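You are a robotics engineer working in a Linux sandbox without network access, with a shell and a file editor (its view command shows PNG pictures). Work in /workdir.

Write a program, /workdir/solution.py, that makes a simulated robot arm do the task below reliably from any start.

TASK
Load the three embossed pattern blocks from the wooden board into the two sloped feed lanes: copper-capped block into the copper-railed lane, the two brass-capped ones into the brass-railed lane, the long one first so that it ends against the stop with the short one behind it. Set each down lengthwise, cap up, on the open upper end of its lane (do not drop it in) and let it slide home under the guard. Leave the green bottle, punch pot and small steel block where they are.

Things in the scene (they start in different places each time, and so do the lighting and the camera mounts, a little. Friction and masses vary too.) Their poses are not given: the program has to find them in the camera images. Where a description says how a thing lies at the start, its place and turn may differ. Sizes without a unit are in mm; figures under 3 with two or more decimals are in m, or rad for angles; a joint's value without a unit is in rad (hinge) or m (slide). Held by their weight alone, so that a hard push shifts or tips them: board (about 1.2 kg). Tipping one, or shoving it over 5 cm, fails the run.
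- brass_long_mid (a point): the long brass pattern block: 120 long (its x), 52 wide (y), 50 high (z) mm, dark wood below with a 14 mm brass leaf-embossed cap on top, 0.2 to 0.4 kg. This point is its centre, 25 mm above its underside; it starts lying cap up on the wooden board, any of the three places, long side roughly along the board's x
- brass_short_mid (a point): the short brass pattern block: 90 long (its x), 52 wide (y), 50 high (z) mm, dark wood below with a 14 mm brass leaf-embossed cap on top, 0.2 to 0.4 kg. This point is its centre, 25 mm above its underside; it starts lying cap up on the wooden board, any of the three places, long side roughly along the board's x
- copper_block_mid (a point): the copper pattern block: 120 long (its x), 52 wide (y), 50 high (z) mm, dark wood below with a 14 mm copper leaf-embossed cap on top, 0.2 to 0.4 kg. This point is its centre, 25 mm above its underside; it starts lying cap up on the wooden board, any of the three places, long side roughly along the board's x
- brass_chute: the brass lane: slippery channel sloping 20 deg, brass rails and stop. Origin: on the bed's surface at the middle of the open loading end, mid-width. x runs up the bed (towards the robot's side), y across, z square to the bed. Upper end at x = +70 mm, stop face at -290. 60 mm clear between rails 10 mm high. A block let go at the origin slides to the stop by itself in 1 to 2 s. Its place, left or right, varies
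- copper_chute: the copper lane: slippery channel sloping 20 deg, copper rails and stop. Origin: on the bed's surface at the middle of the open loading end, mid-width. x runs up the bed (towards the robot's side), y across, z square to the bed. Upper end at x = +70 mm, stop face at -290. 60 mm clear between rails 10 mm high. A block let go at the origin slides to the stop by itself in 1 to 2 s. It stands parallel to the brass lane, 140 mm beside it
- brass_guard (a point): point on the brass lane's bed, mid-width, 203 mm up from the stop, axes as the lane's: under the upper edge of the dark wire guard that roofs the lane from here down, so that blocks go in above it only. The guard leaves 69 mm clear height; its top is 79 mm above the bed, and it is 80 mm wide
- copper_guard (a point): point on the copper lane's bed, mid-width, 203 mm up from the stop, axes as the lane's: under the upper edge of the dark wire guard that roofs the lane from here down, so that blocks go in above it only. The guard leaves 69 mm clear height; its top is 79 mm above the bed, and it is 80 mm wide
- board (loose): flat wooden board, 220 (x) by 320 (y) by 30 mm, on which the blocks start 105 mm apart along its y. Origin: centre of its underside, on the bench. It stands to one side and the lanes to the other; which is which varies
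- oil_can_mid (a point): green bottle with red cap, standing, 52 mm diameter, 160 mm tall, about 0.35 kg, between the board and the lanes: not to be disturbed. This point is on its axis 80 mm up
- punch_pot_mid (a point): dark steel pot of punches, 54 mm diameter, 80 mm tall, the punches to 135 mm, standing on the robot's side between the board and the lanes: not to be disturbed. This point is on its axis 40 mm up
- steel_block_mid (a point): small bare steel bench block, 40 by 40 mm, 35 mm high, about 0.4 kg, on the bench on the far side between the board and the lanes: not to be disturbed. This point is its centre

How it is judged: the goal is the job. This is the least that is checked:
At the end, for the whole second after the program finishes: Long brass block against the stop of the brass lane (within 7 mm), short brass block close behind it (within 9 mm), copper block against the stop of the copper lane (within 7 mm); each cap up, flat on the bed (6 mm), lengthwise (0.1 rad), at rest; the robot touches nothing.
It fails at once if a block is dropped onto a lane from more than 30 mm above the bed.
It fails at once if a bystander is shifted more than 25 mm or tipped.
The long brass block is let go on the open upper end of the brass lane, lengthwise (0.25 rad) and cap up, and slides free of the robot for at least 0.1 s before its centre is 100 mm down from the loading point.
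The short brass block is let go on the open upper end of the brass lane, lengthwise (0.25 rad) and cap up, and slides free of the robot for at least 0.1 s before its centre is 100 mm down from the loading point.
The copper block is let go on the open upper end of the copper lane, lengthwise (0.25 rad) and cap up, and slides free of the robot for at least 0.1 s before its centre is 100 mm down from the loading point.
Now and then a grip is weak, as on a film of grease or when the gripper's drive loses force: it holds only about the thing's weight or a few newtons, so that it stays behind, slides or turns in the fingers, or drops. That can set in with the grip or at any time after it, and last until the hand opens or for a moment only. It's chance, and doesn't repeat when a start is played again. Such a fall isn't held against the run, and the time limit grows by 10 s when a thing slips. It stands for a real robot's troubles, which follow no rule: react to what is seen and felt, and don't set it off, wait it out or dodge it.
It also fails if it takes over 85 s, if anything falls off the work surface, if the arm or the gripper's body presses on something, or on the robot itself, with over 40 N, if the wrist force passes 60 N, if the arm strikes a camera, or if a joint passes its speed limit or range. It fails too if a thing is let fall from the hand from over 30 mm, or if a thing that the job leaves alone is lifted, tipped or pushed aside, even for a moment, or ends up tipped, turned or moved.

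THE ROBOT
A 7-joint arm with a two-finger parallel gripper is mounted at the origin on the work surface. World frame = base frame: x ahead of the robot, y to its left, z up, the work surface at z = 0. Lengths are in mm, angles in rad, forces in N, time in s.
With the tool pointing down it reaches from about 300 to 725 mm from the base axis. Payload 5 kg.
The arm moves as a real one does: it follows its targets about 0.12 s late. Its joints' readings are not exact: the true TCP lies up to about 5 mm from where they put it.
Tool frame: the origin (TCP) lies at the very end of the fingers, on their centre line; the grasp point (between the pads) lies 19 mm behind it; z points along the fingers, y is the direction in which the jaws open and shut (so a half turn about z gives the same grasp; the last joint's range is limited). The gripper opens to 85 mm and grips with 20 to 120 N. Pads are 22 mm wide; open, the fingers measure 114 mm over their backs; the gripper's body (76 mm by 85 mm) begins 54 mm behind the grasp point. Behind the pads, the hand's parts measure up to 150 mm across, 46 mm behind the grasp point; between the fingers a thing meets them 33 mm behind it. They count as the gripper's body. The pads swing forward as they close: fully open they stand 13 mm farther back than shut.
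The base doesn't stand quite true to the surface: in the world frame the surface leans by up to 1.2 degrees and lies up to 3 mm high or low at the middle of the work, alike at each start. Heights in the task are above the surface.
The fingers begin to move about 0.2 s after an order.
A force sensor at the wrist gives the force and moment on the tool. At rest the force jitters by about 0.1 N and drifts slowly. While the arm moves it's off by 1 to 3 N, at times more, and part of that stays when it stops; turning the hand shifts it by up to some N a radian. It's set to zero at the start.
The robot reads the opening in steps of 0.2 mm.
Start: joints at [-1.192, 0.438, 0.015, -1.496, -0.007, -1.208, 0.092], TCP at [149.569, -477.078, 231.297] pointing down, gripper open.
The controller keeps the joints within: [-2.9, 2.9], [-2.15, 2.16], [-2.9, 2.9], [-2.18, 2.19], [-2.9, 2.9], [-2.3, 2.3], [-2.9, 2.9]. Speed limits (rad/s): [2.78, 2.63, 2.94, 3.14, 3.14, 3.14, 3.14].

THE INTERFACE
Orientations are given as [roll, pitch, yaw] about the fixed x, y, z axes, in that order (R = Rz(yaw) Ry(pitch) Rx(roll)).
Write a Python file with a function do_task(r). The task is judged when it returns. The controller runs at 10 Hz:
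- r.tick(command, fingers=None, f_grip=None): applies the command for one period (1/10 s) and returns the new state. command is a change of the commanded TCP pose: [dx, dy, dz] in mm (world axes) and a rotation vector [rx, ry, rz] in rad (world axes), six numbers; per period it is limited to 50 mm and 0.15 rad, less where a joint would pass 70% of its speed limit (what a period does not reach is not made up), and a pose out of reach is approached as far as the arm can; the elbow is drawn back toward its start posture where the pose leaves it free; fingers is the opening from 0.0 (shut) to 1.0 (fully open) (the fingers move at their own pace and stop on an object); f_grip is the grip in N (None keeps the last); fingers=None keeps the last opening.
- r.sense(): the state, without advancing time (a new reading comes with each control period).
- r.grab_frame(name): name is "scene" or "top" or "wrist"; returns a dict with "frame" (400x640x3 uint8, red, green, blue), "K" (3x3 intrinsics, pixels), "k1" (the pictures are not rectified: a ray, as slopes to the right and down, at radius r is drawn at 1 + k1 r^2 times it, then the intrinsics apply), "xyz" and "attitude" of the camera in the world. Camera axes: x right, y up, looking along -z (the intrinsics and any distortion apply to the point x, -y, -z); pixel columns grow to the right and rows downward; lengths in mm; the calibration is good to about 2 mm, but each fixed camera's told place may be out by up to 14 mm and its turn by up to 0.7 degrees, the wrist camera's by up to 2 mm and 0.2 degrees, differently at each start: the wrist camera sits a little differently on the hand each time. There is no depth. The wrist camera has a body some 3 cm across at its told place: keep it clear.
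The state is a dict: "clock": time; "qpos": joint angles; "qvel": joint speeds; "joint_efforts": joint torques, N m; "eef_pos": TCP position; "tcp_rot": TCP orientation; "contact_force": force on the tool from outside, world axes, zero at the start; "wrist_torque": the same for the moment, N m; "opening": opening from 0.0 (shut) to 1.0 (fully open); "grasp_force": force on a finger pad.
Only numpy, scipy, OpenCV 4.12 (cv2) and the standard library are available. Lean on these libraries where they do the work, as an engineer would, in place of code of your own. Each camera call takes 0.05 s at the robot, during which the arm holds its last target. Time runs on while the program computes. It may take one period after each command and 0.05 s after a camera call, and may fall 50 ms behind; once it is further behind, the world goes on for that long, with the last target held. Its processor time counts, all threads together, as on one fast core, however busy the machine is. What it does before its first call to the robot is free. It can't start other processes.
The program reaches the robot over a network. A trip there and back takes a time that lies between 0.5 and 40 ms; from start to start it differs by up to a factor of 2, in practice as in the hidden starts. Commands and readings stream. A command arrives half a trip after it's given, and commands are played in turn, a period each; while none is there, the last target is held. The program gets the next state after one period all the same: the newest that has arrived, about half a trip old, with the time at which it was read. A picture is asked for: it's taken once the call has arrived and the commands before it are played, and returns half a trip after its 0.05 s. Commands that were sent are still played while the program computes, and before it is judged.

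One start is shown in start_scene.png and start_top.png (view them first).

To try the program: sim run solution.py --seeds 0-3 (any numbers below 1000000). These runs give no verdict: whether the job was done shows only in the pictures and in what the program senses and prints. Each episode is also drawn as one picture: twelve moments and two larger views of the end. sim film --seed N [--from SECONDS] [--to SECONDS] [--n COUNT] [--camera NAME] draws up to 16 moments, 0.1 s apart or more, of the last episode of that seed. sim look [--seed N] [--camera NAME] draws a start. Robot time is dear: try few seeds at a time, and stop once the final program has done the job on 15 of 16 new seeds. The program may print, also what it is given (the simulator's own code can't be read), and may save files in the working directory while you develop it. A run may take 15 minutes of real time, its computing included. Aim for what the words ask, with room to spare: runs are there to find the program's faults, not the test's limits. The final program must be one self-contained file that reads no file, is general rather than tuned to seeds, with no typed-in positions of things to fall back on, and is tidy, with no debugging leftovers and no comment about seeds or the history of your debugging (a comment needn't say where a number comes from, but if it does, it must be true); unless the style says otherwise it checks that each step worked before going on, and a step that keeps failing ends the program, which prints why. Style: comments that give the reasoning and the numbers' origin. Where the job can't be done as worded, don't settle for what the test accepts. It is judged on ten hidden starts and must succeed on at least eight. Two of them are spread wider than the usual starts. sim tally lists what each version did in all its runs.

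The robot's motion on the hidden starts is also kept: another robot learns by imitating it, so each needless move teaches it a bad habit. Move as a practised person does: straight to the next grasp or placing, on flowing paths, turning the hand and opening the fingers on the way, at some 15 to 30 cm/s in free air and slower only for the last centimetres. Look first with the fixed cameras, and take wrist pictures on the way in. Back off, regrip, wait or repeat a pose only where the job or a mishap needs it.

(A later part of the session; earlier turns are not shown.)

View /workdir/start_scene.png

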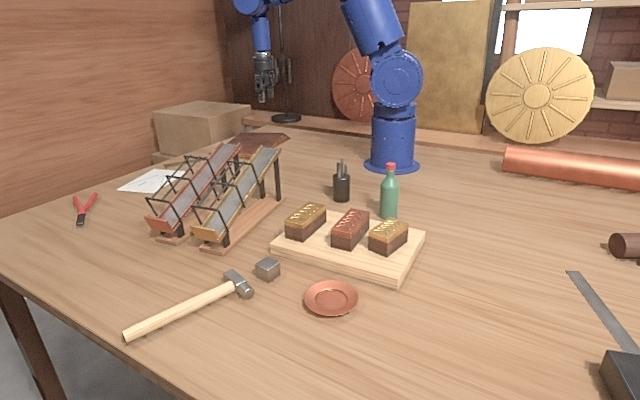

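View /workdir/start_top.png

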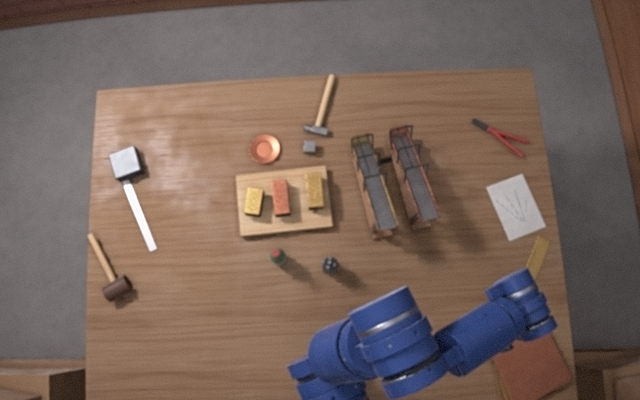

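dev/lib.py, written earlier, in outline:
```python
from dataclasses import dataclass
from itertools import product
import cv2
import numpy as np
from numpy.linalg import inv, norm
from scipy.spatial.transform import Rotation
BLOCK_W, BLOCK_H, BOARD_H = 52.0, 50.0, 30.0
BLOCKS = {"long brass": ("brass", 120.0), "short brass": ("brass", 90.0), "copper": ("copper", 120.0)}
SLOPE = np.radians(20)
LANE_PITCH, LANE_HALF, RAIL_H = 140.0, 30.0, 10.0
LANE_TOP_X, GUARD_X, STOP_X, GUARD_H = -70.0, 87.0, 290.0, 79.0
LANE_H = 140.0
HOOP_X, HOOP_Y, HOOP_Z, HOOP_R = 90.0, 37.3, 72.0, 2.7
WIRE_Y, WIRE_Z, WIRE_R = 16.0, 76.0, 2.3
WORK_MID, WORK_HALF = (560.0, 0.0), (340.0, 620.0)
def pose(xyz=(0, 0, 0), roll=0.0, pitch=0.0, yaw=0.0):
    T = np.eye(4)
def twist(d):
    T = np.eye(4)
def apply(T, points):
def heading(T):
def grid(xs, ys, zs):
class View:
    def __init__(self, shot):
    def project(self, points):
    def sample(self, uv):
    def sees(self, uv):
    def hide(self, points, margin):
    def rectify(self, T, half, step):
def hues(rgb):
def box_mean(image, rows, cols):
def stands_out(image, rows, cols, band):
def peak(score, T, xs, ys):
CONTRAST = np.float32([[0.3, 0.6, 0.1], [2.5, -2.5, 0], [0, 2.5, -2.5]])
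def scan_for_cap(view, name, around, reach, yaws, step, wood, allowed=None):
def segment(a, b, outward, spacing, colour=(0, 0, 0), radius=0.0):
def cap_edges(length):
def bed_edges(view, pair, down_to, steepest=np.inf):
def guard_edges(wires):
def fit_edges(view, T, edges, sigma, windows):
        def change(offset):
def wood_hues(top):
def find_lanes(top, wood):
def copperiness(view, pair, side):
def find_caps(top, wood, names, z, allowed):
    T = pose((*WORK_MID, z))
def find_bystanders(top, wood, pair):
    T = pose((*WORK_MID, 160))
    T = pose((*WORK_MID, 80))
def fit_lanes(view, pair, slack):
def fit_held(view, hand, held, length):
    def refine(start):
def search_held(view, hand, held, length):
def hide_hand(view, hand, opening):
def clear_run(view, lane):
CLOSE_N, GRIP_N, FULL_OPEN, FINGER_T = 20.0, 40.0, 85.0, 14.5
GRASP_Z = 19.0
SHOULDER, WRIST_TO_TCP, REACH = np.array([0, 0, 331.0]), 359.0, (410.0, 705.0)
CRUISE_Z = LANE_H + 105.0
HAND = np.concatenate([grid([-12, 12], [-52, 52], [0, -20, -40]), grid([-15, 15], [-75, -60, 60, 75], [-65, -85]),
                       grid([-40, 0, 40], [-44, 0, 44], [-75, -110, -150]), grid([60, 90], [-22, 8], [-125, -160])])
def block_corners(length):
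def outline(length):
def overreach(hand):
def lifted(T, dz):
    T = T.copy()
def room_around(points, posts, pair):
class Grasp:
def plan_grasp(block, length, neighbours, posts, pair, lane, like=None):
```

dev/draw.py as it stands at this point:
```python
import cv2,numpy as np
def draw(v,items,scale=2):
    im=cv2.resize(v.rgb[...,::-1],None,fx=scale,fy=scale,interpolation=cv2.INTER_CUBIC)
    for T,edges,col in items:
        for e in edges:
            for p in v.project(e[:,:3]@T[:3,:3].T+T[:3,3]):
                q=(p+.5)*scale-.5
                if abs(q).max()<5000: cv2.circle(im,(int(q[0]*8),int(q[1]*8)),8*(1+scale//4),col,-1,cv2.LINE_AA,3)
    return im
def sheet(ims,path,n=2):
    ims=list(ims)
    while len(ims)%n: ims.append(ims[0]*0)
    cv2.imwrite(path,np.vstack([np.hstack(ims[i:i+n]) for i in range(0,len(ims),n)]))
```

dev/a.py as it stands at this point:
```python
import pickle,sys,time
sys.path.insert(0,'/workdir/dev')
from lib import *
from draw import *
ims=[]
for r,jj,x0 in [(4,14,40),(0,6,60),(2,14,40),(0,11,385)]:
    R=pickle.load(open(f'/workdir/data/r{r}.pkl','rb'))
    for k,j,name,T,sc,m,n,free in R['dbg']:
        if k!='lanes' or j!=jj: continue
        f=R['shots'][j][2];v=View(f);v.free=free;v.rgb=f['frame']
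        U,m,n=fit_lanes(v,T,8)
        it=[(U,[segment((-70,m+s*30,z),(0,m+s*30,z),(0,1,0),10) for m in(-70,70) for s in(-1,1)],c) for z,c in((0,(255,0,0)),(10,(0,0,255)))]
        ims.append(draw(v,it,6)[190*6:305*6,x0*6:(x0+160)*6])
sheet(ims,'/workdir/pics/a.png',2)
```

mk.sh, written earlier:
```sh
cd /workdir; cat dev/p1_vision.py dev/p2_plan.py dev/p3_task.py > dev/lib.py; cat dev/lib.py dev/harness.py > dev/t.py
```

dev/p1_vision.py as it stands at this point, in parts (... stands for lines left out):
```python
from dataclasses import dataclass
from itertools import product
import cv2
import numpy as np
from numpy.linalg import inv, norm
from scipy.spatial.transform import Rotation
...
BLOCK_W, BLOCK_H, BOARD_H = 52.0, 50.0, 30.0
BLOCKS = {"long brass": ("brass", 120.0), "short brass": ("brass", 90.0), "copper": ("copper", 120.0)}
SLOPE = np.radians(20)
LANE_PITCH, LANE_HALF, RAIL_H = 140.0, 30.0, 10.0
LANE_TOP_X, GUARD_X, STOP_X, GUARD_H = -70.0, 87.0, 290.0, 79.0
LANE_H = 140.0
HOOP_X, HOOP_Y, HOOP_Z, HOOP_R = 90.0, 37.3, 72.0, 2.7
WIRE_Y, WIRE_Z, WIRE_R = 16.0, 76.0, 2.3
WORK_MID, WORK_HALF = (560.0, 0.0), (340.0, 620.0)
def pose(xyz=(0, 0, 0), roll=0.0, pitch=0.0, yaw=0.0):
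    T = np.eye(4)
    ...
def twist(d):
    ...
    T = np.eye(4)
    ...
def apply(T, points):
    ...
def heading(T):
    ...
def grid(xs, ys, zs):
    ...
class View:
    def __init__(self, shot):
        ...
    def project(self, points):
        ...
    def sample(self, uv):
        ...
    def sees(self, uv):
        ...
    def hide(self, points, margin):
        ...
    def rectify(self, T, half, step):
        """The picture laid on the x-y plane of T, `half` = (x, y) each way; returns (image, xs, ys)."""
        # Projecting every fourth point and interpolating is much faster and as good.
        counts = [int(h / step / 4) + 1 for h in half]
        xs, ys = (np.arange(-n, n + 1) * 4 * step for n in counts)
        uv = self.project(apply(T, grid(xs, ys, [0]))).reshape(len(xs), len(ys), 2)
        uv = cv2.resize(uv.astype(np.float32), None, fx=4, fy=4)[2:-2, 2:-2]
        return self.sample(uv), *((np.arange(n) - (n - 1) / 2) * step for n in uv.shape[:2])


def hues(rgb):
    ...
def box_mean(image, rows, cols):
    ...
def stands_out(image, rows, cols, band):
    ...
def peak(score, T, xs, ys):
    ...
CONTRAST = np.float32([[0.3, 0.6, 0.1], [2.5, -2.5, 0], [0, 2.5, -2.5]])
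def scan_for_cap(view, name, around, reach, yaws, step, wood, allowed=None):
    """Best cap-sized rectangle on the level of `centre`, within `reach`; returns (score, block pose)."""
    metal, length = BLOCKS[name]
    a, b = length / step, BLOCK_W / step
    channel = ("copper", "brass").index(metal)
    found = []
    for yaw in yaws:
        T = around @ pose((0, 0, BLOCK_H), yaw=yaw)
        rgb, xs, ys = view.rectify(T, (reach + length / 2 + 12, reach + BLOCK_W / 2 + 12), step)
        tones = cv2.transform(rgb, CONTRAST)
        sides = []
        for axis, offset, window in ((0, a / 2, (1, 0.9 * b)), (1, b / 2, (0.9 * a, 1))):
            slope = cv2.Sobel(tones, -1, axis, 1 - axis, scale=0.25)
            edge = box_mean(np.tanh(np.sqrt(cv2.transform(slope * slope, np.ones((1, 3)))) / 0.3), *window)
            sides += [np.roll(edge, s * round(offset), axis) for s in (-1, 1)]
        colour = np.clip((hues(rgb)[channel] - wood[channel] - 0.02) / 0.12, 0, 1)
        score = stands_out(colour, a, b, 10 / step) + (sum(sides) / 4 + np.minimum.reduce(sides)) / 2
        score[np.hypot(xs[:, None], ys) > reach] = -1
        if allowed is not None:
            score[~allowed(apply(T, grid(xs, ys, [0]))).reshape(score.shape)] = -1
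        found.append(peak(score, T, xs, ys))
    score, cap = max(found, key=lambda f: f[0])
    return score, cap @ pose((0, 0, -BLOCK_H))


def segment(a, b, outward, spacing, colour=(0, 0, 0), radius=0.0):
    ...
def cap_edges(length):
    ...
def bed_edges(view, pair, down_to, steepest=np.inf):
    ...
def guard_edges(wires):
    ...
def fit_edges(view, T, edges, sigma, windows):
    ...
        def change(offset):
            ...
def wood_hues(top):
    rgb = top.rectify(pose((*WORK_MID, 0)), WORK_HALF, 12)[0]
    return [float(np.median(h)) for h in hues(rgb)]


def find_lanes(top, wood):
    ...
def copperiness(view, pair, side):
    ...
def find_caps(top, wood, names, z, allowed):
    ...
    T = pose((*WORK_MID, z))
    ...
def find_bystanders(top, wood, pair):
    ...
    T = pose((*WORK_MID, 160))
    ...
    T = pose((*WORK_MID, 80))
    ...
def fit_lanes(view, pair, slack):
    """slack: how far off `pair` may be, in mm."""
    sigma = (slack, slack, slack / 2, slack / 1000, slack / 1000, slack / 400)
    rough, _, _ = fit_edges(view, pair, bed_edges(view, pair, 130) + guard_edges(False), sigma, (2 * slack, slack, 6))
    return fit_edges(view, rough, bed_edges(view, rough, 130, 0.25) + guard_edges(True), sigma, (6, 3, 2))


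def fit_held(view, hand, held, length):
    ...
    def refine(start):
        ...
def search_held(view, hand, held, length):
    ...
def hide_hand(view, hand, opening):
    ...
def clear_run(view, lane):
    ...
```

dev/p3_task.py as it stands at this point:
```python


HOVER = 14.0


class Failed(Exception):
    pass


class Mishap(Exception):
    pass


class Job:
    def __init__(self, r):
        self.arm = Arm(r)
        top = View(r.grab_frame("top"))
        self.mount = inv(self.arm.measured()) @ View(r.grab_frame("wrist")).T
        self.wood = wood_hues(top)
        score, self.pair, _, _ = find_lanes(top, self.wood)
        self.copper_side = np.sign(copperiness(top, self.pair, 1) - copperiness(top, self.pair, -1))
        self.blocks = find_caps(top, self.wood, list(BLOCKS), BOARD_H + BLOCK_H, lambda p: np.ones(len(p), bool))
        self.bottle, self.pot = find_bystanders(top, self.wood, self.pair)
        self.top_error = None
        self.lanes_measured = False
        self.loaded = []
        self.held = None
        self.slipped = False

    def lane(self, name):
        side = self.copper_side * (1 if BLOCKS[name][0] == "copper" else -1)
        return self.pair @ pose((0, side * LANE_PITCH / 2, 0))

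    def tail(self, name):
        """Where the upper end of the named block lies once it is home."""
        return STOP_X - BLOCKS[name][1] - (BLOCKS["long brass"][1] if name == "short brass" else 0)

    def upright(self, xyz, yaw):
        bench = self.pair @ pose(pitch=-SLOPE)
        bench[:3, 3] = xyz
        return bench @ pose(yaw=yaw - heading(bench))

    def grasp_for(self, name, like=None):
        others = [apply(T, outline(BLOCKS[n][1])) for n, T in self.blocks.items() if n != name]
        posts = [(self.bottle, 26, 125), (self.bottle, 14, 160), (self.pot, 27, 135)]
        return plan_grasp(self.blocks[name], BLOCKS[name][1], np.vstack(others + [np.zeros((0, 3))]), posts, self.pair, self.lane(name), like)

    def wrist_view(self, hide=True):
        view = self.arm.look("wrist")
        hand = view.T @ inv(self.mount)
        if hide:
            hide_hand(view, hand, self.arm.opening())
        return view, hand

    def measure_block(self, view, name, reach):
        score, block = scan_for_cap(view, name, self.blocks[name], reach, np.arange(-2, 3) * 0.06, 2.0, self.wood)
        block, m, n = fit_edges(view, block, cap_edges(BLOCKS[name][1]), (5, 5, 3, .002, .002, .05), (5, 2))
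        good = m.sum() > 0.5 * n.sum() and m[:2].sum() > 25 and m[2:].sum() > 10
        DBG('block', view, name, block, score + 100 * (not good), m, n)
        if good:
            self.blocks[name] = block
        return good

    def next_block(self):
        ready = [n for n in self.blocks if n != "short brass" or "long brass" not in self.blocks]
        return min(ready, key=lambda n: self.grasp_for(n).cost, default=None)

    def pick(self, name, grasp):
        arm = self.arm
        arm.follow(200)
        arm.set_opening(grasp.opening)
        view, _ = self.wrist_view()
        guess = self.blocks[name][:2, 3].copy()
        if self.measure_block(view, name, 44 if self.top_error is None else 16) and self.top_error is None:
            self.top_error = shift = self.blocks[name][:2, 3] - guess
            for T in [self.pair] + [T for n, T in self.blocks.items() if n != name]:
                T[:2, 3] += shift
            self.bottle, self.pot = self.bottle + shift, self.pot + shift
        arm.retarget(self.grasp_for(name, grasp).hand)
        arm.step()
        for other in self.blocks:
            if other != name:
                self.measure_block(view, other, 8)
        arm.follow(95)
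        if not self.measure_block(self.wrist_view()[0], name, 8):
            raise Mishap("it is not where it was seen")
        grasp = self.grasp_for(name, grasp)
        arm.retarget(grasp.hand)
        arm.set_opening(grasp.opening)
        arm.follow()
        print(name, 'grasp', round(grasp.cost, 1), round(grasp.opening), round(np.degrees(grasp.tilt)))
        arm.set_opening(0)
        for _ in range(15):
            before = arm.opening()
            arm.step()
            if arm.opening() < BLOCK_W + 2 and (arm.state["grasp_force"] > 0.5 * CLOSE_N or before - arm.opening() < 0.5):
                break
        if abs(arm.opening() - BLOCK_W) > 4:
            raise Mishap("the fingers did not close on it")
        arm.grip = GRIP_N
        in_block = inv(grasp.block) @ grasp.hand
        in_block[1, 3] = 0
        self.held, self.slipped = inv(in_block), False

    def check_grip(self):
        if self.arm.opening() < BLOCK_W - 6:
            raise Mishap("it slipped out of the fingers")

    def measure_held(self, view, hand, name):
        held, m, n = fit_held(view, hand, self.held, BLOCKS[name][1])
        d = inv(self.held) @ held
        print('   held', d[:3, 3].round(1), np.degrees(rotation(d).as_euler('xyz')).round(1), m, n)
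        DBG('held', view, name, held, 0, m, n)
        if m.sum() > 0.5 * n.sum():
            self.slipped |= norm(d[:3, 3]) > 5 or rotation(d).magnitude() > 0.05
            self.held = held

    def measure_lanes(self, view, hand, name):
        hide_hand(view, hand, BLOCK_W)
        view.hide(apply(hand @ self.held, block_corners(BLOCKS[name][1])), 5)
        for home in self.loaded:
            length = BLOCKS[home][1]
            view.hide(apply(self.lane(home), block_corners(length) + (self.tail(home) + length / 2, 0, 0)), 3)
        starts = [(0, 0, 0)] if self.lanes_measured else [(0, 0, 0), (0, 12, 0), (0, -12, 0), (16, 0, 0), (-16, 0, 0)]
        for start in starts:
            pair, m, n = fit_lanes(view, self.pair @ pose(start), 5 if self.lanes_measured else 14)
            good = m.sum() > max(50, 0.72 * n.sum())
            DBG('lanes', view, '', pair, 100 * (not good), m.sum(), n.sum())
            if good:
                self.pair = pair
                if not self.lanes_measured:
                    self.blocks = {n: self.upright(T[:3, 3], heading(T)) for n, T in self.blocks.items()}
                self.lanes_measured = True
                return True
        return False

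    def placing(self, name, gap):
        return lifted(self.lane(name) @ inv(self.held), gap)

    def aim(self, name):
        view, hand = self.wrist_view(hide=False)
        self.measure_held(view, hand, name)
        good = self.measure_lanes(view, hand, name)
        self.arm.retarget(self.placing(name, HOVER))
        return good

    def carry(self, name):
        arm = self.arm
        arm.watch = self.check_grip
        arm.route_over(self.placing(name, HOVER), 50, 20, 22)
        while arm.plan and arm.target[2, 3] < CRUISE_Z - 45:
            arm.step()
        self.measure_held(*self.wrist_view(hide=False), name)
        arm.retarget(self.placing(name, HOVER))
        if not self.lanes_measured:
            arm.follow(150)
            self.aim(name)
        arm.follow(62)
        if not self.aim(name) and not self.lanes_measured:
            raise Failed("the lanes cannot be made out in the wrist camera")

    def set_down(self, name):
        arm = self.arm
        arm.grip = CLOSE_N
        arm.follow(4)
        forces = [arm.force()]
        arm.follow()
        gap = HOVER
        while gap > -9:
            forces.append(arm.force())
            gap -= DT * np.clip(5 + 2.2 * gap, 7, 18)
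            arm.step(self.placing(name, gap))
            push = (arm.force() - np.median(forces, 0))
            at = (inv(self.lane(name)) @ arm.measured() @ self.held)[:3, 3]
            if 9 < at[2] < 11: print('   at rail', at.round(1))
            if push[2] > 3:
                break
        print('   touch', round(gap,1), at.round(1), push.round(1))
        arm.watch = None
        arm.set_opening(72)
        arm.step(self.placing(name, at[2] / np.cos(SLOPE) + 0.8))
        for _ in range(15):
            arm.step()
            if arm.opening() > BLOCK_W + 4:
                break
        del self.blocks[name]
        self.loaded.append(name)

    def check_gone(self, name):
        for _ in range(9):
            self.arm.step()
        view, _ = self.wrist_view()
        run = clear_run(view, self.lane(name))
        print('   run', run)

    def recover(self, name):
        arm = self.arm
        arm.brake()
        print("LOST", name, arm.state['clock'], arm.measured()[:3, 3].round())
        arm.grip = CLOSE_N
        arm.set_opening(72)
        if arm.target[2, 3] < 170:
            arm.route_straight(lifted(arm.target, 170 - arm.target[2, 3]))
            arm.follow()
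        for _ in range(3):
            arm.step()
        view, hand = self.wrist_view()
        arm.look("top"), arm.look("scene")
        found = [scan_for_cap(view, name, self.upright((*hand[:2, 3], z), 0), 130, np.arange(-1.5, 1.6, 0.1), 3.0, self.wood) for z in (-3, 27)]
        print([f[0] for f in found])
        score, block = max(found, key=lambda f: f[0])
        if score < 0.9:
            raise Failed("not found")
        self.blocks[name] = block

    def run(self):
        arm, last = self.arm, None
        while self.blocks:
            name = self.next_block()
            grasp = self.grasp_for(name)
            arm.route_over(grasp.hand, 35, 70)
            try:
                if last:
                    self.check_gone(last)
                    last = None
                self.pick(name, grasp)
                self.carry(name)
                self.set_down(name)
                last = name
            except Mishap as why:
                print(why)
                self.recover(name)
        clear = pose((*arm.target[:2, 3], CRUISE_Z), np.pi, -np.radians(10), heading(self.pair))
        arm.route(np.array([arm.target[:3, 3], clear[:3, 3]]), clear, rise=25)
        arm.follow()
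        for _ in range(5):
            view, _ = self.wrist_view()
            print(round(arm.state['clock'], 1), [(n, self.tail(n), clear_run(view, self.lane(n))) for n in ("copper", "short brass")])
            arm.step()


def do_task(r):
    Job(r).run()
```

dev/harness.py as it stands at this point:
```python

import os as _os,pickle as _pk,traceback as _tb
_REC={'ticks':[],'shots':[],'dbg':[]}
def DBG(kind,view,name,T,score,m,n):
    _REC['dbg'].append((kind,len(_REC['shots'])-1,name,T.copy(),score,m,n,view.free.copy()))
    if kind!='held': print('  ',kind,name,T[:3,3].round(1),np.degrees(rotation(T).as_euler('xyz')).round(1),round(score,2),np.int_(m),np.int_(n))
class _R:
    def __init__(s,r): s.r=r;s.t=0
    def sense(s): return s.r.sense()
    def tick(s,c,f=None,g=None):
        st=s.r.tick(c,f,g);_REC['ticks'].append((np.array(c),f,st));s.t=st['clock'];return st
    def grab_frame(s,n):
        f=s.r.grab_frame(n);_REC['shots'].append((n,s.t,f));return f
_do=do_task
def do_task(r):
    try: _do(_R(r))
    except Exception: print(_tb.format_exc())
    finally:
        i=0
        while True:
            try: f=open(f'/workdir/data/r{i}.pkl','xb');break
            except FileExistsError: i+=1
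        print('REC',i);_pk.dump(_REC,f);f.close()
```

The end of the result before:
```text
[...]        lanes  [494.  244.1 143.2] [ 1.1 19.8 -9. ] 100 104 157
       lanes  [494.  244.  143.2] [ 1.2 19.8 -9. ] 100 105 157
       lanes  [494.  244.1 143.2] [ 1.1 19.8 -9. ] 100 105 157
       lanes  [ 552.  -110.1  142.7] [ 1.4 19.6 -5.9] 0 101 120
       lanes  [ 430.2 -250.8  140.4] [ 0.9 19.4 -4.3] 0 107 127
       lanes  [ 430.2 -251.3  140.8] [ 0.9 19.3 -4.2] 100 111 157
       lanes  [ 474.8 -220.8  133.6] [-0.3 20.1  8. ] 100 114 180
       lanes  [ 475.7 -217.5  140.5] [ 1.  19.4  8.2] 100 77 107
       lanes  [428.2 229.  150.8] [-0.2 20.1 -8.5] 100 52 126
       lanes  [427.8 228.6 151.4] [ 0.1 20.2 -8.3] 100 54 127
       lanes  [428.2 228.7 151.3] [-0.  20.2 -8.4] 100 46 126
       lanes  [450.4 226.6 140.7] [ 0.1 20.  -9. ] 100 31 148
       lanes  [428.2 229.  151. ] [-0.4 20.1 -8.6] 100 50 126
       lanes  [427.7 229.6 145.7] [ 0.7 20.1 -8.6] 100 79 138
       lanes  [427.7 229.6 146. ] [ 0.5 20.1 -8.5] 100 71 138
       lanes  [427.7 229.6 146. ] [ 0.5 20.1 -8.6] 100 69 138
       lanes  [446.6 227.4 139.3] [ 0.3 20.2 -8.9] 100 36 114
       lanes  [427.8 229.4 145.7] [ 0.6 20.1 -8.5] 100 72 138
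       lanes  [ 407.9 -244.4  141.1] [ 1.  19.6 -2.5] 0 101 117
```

```bash
cd /workdir; cat > dev/a.py <<'E'
import pickle,sys,time
sys.path.insert(0,'/workdir/dev')
from lib import *
from draw import *
ims=[]
for r in map(int,sys.argv[1:]):
    R=pickle.load(open(f'/workdir/data/r{r}.pkl','rb'));done=set()
    for k,j,name,T,sc,m,n,free in R['dbg']:
        if k!='lanes' or not sc or j in done: continue
        done.add(j)
        f=R['shots'][j][2];v=View(f);v.free=free;v.rgb=f['frame'].copy();v.rgb[free==0]//=2
        U,m,n=fit_lanes(v,T,8);print(r,j,m.astype(int),n.astype(int))
        ims.append(draw(v,[(U,bed_edges(v,U,130,.25)+guard_edges(True),(0,255,0))],2)[:560,:1000] if U[1,3]>0 else draw(v,[(U,bed_edges(v,U,130,.25)+guard_edges(True),(0,255,0))],2)[:560,280:])
sheet(ims[:8],'/workdir/pics/a.png',2)
E
python3 dev/a.py 6 11 12 8 9
```

View /workdir/pics/a.png

```text
6 5 [ 0  1  0 23  0 16 16 15 16 15 14] [ 5  5  0 29  0 17 23 23 23 23 23]
6 6 [22  3  9 22  0 18  0  0 21  4  7] [29  3 11 26  0 23 11 11 23 10 10]
11 5 [ 0  0  0 10  0  0  0  4 10 18  0] [ 0  0  0 23  0  0 17 17 23 23 23]
11 6 [ 4  0  1  0 13 16  9 17  7 11] [11  0  7  0 23 19 18 23 18 18]
12 5 [14  0  5  0  0 18  0 22 19 23  1] [30  0  6  6  0 23 23 23 23 23 23]
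12 16 [23 10 10  0  4  0  0 18  1 10] [23 10 12  0  6 13  0 23 10 10]
8 16 [16  1  0 16 10 19  3  3  1  0  1] [18 20  0 24 10 23  3  3  5  0  3]
9 5 [32 10 30  1  0  0  0 16 16  0] [33 10 32  6  0  0  0 23 21 20]
```

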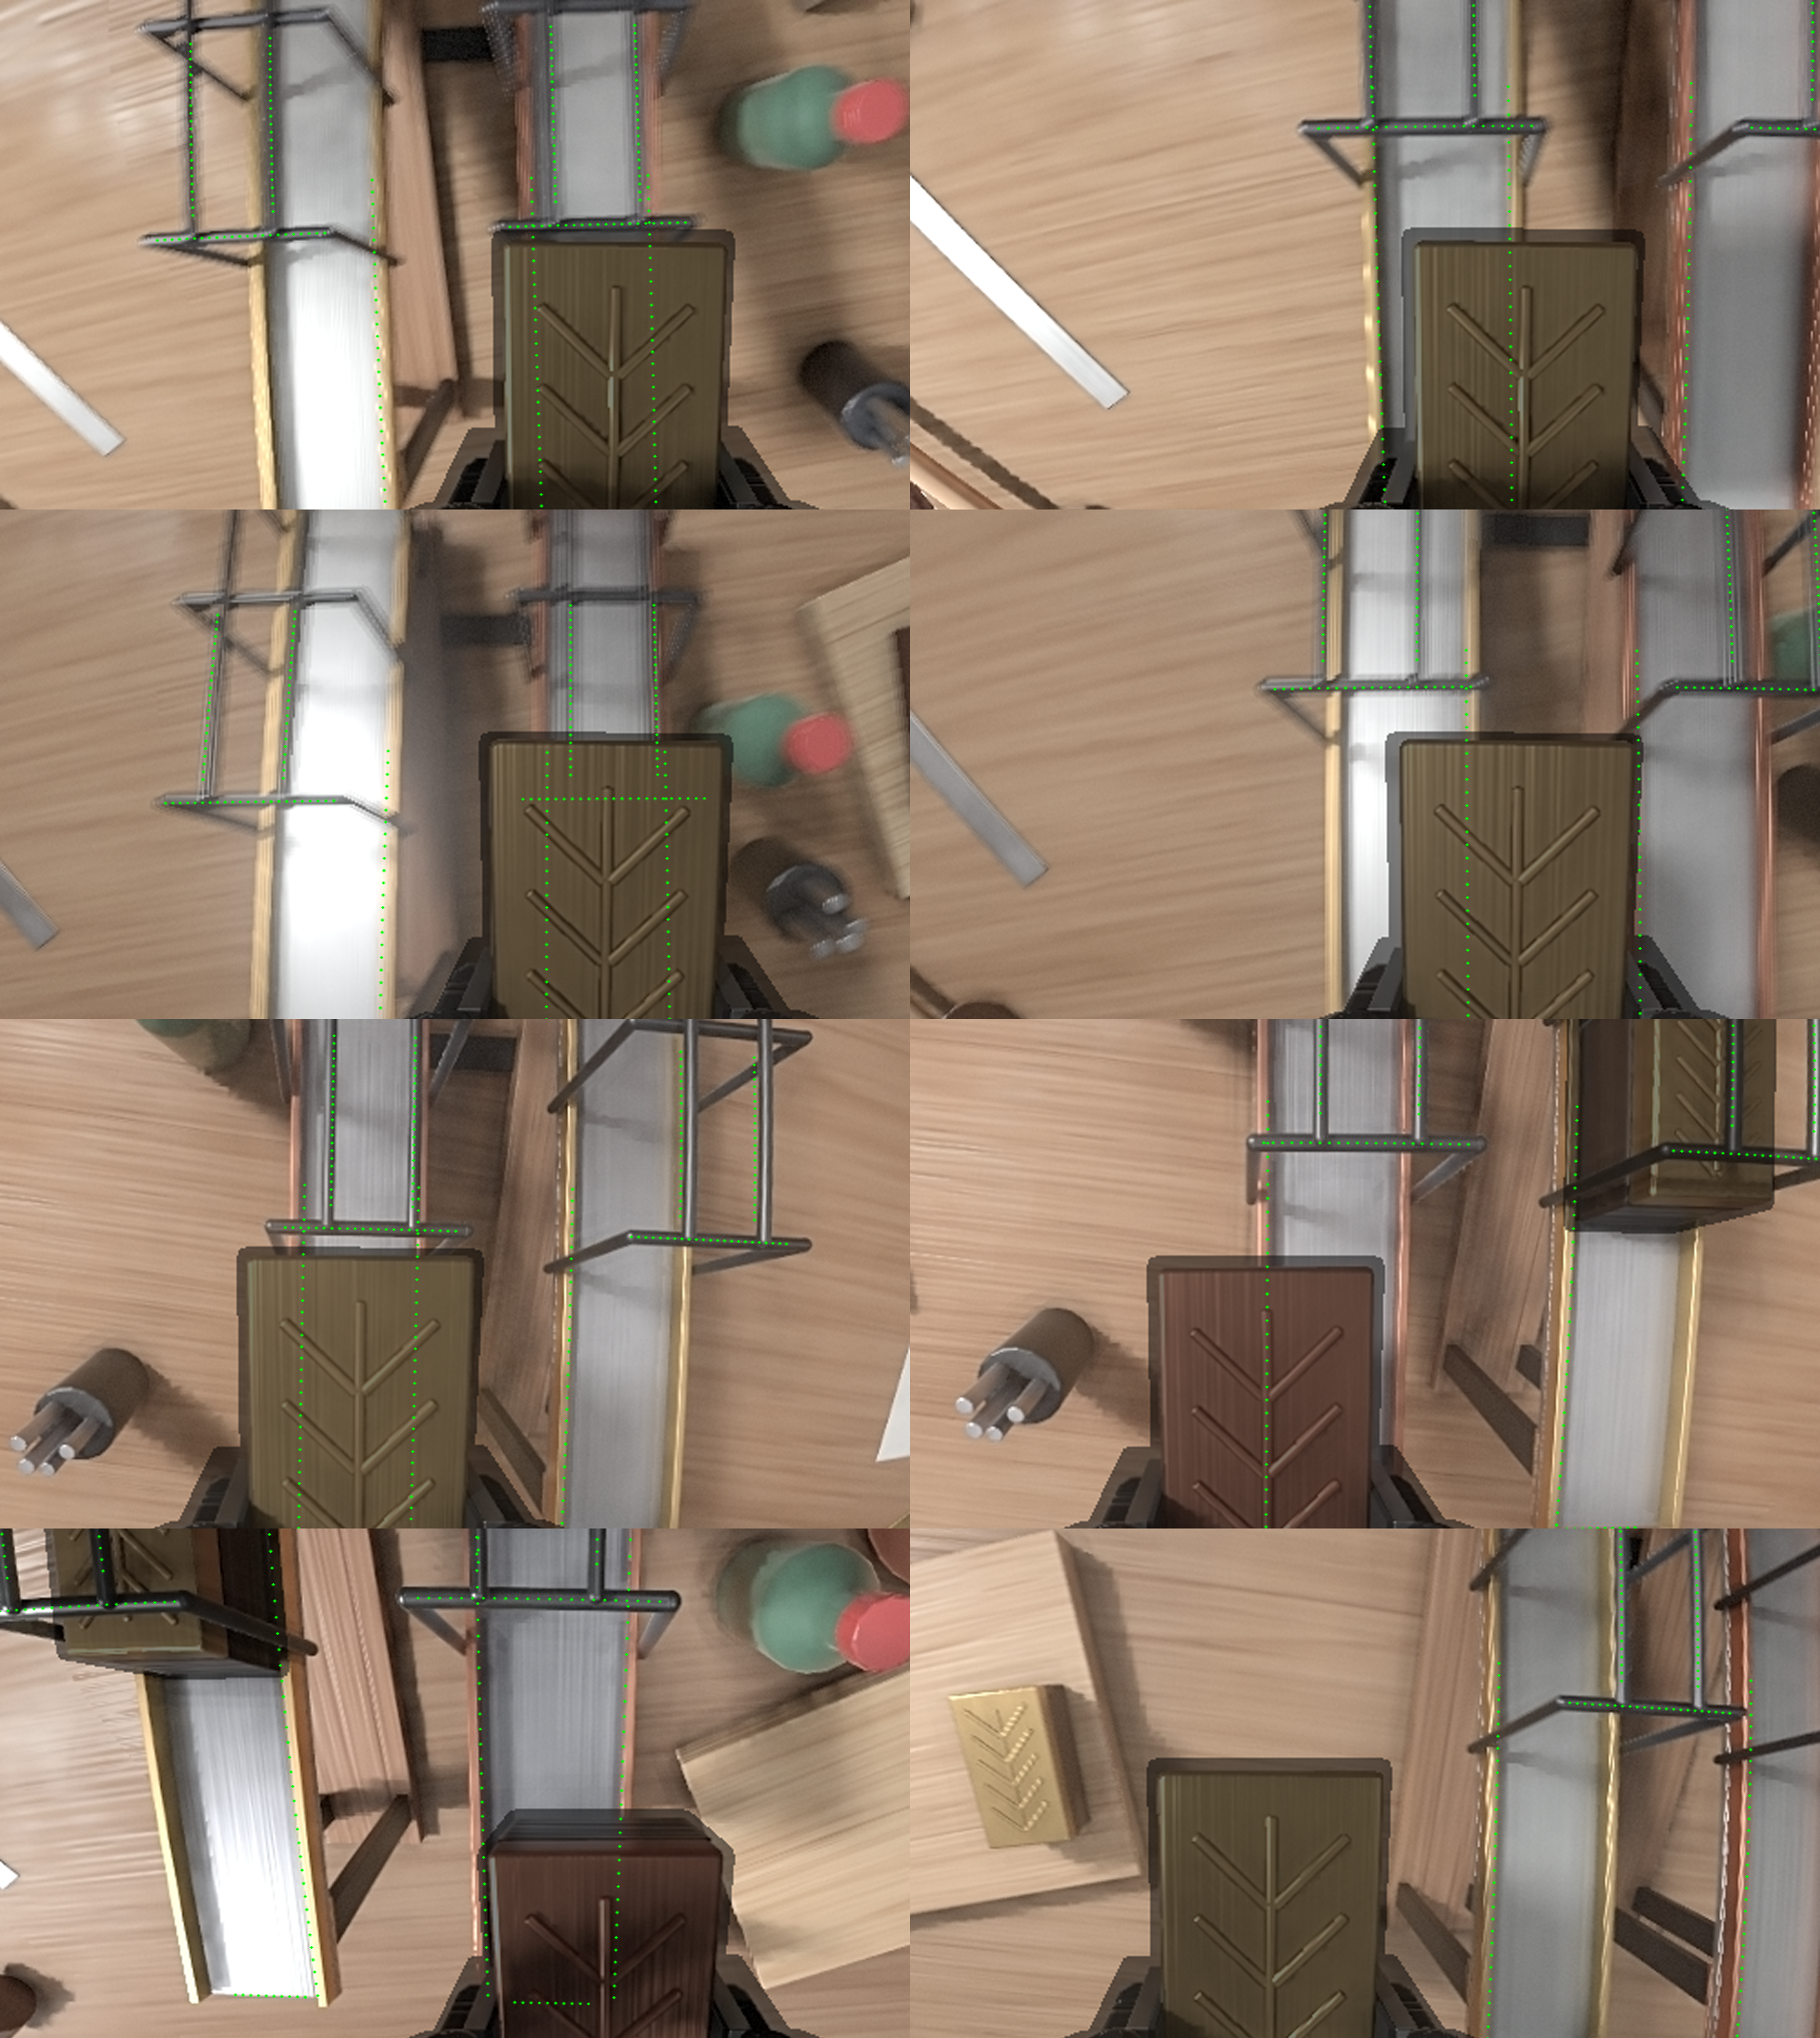

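```bash
cd /workdir; python3 - <<'E'
s=open('dev/p1_vision.py').read()
s=s.replace("sigma, (6, 3, 2))","sigma, (8, 4, 2))")
s=s.replace("        return self.sample(uv), *(","        return uv, *(")
s=s.replace('''        rgb, xs, ys = view.rectify(T, (reach + length / 2 + 12, reach + BLOCK_W / 2 + 12), step)
''','''        uv, xs, ys = view.rectify(T, (reach + length / 2 + 12, reach + BLOCK_W / 2 + 12), step)
        rgb, seen = view.sample(uv), view.sees(uv)
''')
s=s.replace("np.ones((1, 3)))) / 0.3), *window)","np.ones((1, 3)))) / 0.3) * seen, *window)").replace("- wood[channel] - 0.02) / 0.12, 0, 1)\n","- wood[channel] - 0.02) / 0.12, 0, 1) * seen\n")
import re
s=re.sub(r"( +)rgb, xs, ys = top.rectify\((.*)\)\n",r"\1uv, xs, ys = top.rectify(\2)\n\1rgb = top.sample(uv)\n",s)
s=s.replace("rgb = top.rectify(pose((*WORK_MID, 0)), WORK_HALF, 12)[0]","rgb = top.sample(top.rectify(pose((*WORK_MID, 0)), WORK_HALF, 12)[0])")
open('dev/p1_vision.py','w').write(s)

s=open('dev/p3_task.py').read()
s=s.replace("arm.route_over(self.placing(name, HOVER), 50, 20, 22)","arm.route_over(self.placing(name, HOVER), 50, 28, 22)")
s=s.replace('''        arm.follow(62)
        if not self.aim(name) and not self.lanes_measured:
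            raise Failed("the lanes cannot be made out in the wrist camera")
''','''        arm.follow(42)
        for _ in range(3):
            if self.aim(name) or self.lanes_measured:
                return
            arm.follow()
        raise Failed("the lanes cannot be made out in the wrist camera")
''')
s=s.replace("np.clip(5 + 2.2 * gap, 7, 18)","np.clip(8 + 2.2 * gap, 7, 18)")
a=s.index('    def recover(');b=s.index('    def run(')
s=s[:a]+'''    def recover(self, name):
        arm = self.arm
        arm.brake()
        print("LOST", name, arm.state['clock'], arm.measured()[:3, 3].round())
        arm.grip = CLOSE_N
        arm.set_opening(72)
        if arm.target[2, 3] < 170:
            arm.route_straight(lifted(arm.target, 170 - arm.target[2, 3]))
            arm.follow()
        for _ in range(3):
            arm.step()
        view, hand = self.wrist_view()
        found = [scan_for_cap(view, name, self.upright((*hand[:2, 3], z), 0), 150, np.arange(-1.5, 1.6, 0.1), 3.0, self.wood) for z in (-3, 27)]
        print([f[0] for f in found])
        score, block = max(found, key=lambda f: f[0])
        DBG('block', view, name, block, score, 0, 0)
        arm.route_straight(pose((*arm.target[:2, 3] * 0.9, 340), np.pi, -0.2, 0))
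        arm.follow()
        self.wrist_view(), arm.look("scene")
        raise Failed("not found")

'''+s[b:]
open('dev/p3_task.py','w').write(s)
s=open('dev/harness.py').read()
s=s.replace("        st=s.r.tick(c,f,g);","""        if INJECT:
            s.n=s.n+1 if f==0 else 0
            if s.k is None: s.k=np.random.default_rng().integers(*INJECT);print('inject at',s.k)
            if s.n==s.k and s.left<0: s.left=1
            if s.left>0: s.left-=1;f=0.72
        st=s.r.tick(c,f,g);""").replace("s.r=r;s.t=0","s.r=r;s.t=0;s.n=0;s.k=None;s.left=-1")
open('dev/harness.py','w').write('INJECT=None\n'+s)
E
sh dev/mk.sh; sed 's/^INJECT=None/INJECT=(12,27)/' dev/t.py > dev/ti.py; sim run dev/ti.py --seeds 17-22 > dev/o1.txt; grep -vE '^ +(block|lanes|held|File|\^|~|try|Job|self|Trace|raise)' dev/o1.txt
```

```text
seed 17: ran (8.72 s, 0.16 s of it while the program computed)
  peaks (forces smoothed over 0.04 s; joint_speed as a share of its limit): {'wrist_N': 5.84, 'joint_speed': 0.22}
  printed:
    inject at 13
    long brass grasp 0.0 72 10
    it slipped out of the fingers
    LOST long brass 5.45 [ 508. -158.  248.]
    [0.979618489742279, 1.1556669473648071]
        arm.follow(150)
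    program.Mishap: it slipped out of the fingers
    
    During handling of the above exception, another exception occurred:
    
    program.Failed: not found
    
    REC 14
seed 18: ran (11.92 s, 0.25 s of it while the program computed)
  peaks (forces smoothed over 0.04 s; joint_speed as a share of its limit): {'wrist_N': 4.15, 'joint_speed': 0.33}
  printed:
    inject at 26
    long brass grasp 0.1 72 10
    it slipped out of the fingers
    LOST long brass 8.4083 [ 574. -129.  193.]
    [0.6825493574142456, 0.6791072487831116]
        if self.aim(name) or self.lanes_measured:
        view, hand = self.wrist_view(hide=False)
        view = self.arm.look("wrist")
    program.Mishap: it slipped out of the fingers
    
    During handling of the above exception, another exception occurred:
    
    program.Failed: not found
    
    REC 16
seed 19: ran (11.28 s, 0.13 s of it while the program computed)
  peaks (forces smoothed over 0.04 s; joint_speed as a share of its limit): {'wrist_N': 5.49, 'joint_speed': 0.39}
  printed:
    inject at 24
    long brass grasp 0.0 72 10
    it slipped out of the fingers
    LOST long brass 7.8083 [ 517. -224.  210.]
    [1.3353583812713623, 1.0205800533294678]
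        arm.follow(42)
    program.Mishap: it slipped out of the fingers
    
    During handling of the above exception, another exception occurred:
    
    program.Failed: not found
    
    REC 17
seed 20: ran (10.47 s, 0.16 s of it while the program computed)
  peaks (forces smoothed over 0.04 s; joint_speed as a share of its limit): {'wrist_N': 6.55, 'joint_speed': 0.27}
  printed:
    inject at 20
    long brass grasp 0.1 71 10
    it slipped out of the fingers
    LOST long brass 7.225 [ 437. -155.  248.]
    [1.6298537254333496, 1.2006006240844727]
        arm.follow(150)
    program.Mishap: it slipped out of the fingers
    
    During handling of the above exception, another exception occurred:
    
    program.Failed: not found
    
    REC 15
seed 21: ran (8.47 s, 0.21 s of it while the program computed)
  peaks (forces smoothed over 0.04 s; joint_speed as a share of its limit): {'wrist_N': 19.24, 'joint_speed': 0.24}
  printed:
    inject at 15
    long brass grasp 0.0 72 10
    it slipped out of the fingers
    LOST long brass 5.2417 [ 450. -184.  247.]
    [1.1286885738372803, 1.1914079189300537]
        arm.follow(150)
    program.Mishap: it slipped out of the fingers
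    
    During handling of the above exception, another exception occurred:
    
    program.Failed: not found
    
    REC 18
seed 22: ran (11.44 s, 0.12 s of it while the program computed)
  peaks (forces smoothed over 0.04 s; joint_speed as a share of its limit): {'wrist_N': 6.7, 'joint_speed': 0.3}
  printed:
    inject at 26
    copper grasp 0.0 69 10
    it slipped out of the fingers
    LOST copper 8.1917 [ 435. -269.  247.]
    [0.5869218111038208, 0.591009259223938]
        arm.follow(150)
    program.Mishap: it slipped out of the fingers
    
    During handling of the above exception, another exception occurred:
    
    program.Failed: not found
    
    REC 19
seed 17 drawn, picture: /workdir/pics/film_62_17.png
seed 18 drawn, picture: /workdir/pics/film_62_18.png
seed 19 drawn, picture: /workdir/pics/film_62_19.png
seed 20 drawn, picture: /workdir/pics/film_62_20.png
seed 21 drawn, picture: /workdir/pics/film_62_21.png
seed 22 drawn, picture: /workdir/pics/film_62_22.png
6 run
```

```bash
cd /workdir; cat > dev/a.py <<'E'
import pickle,sys
sys.path.insert(0,'/workdir/dev')
from draw import *
ims=[]
for r in map(int,sys.argv[1:]):
    R=pickle.load(open(f'/workdir/data/r{r}.pkl','rb'));ims+=[f['frame'][...,::-1] for n,t,f in R['shots'][-3:]]
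sheet(ims,'/workdir/pics/a.png',3)
E
python3 dev/a.py 14 16 17 15 18 19
```

View /workdir/pics/a.png

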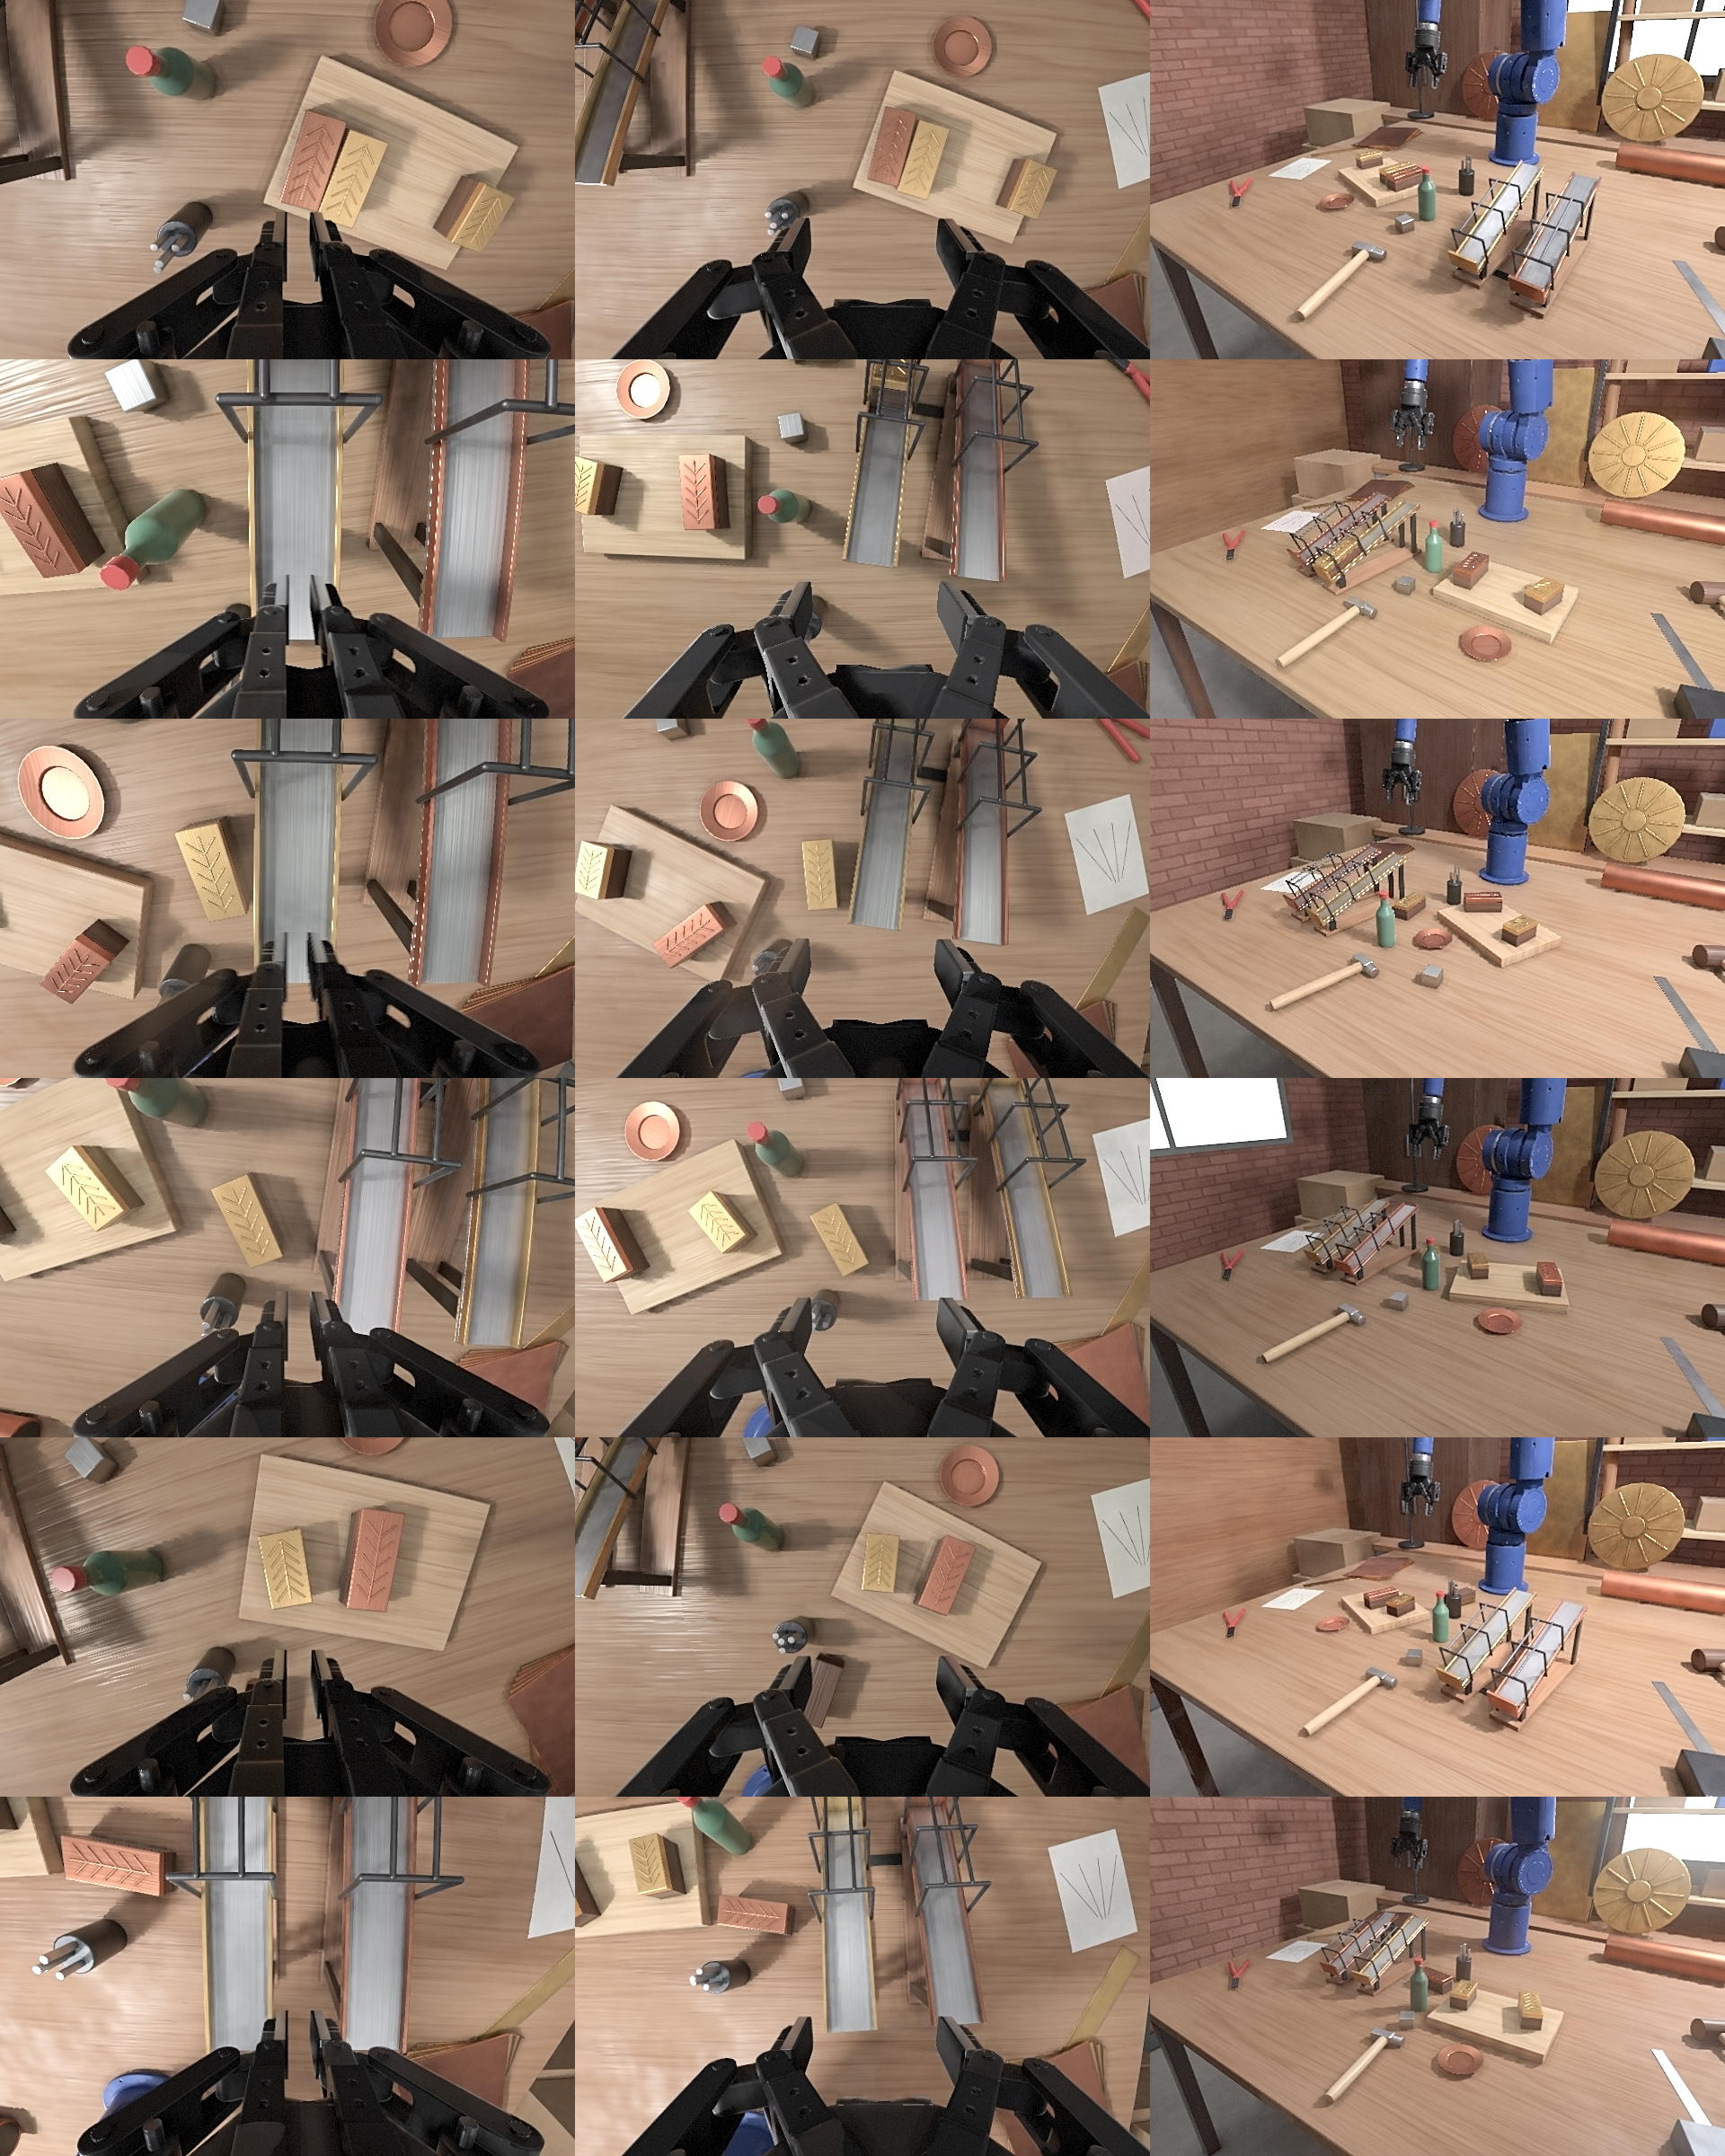

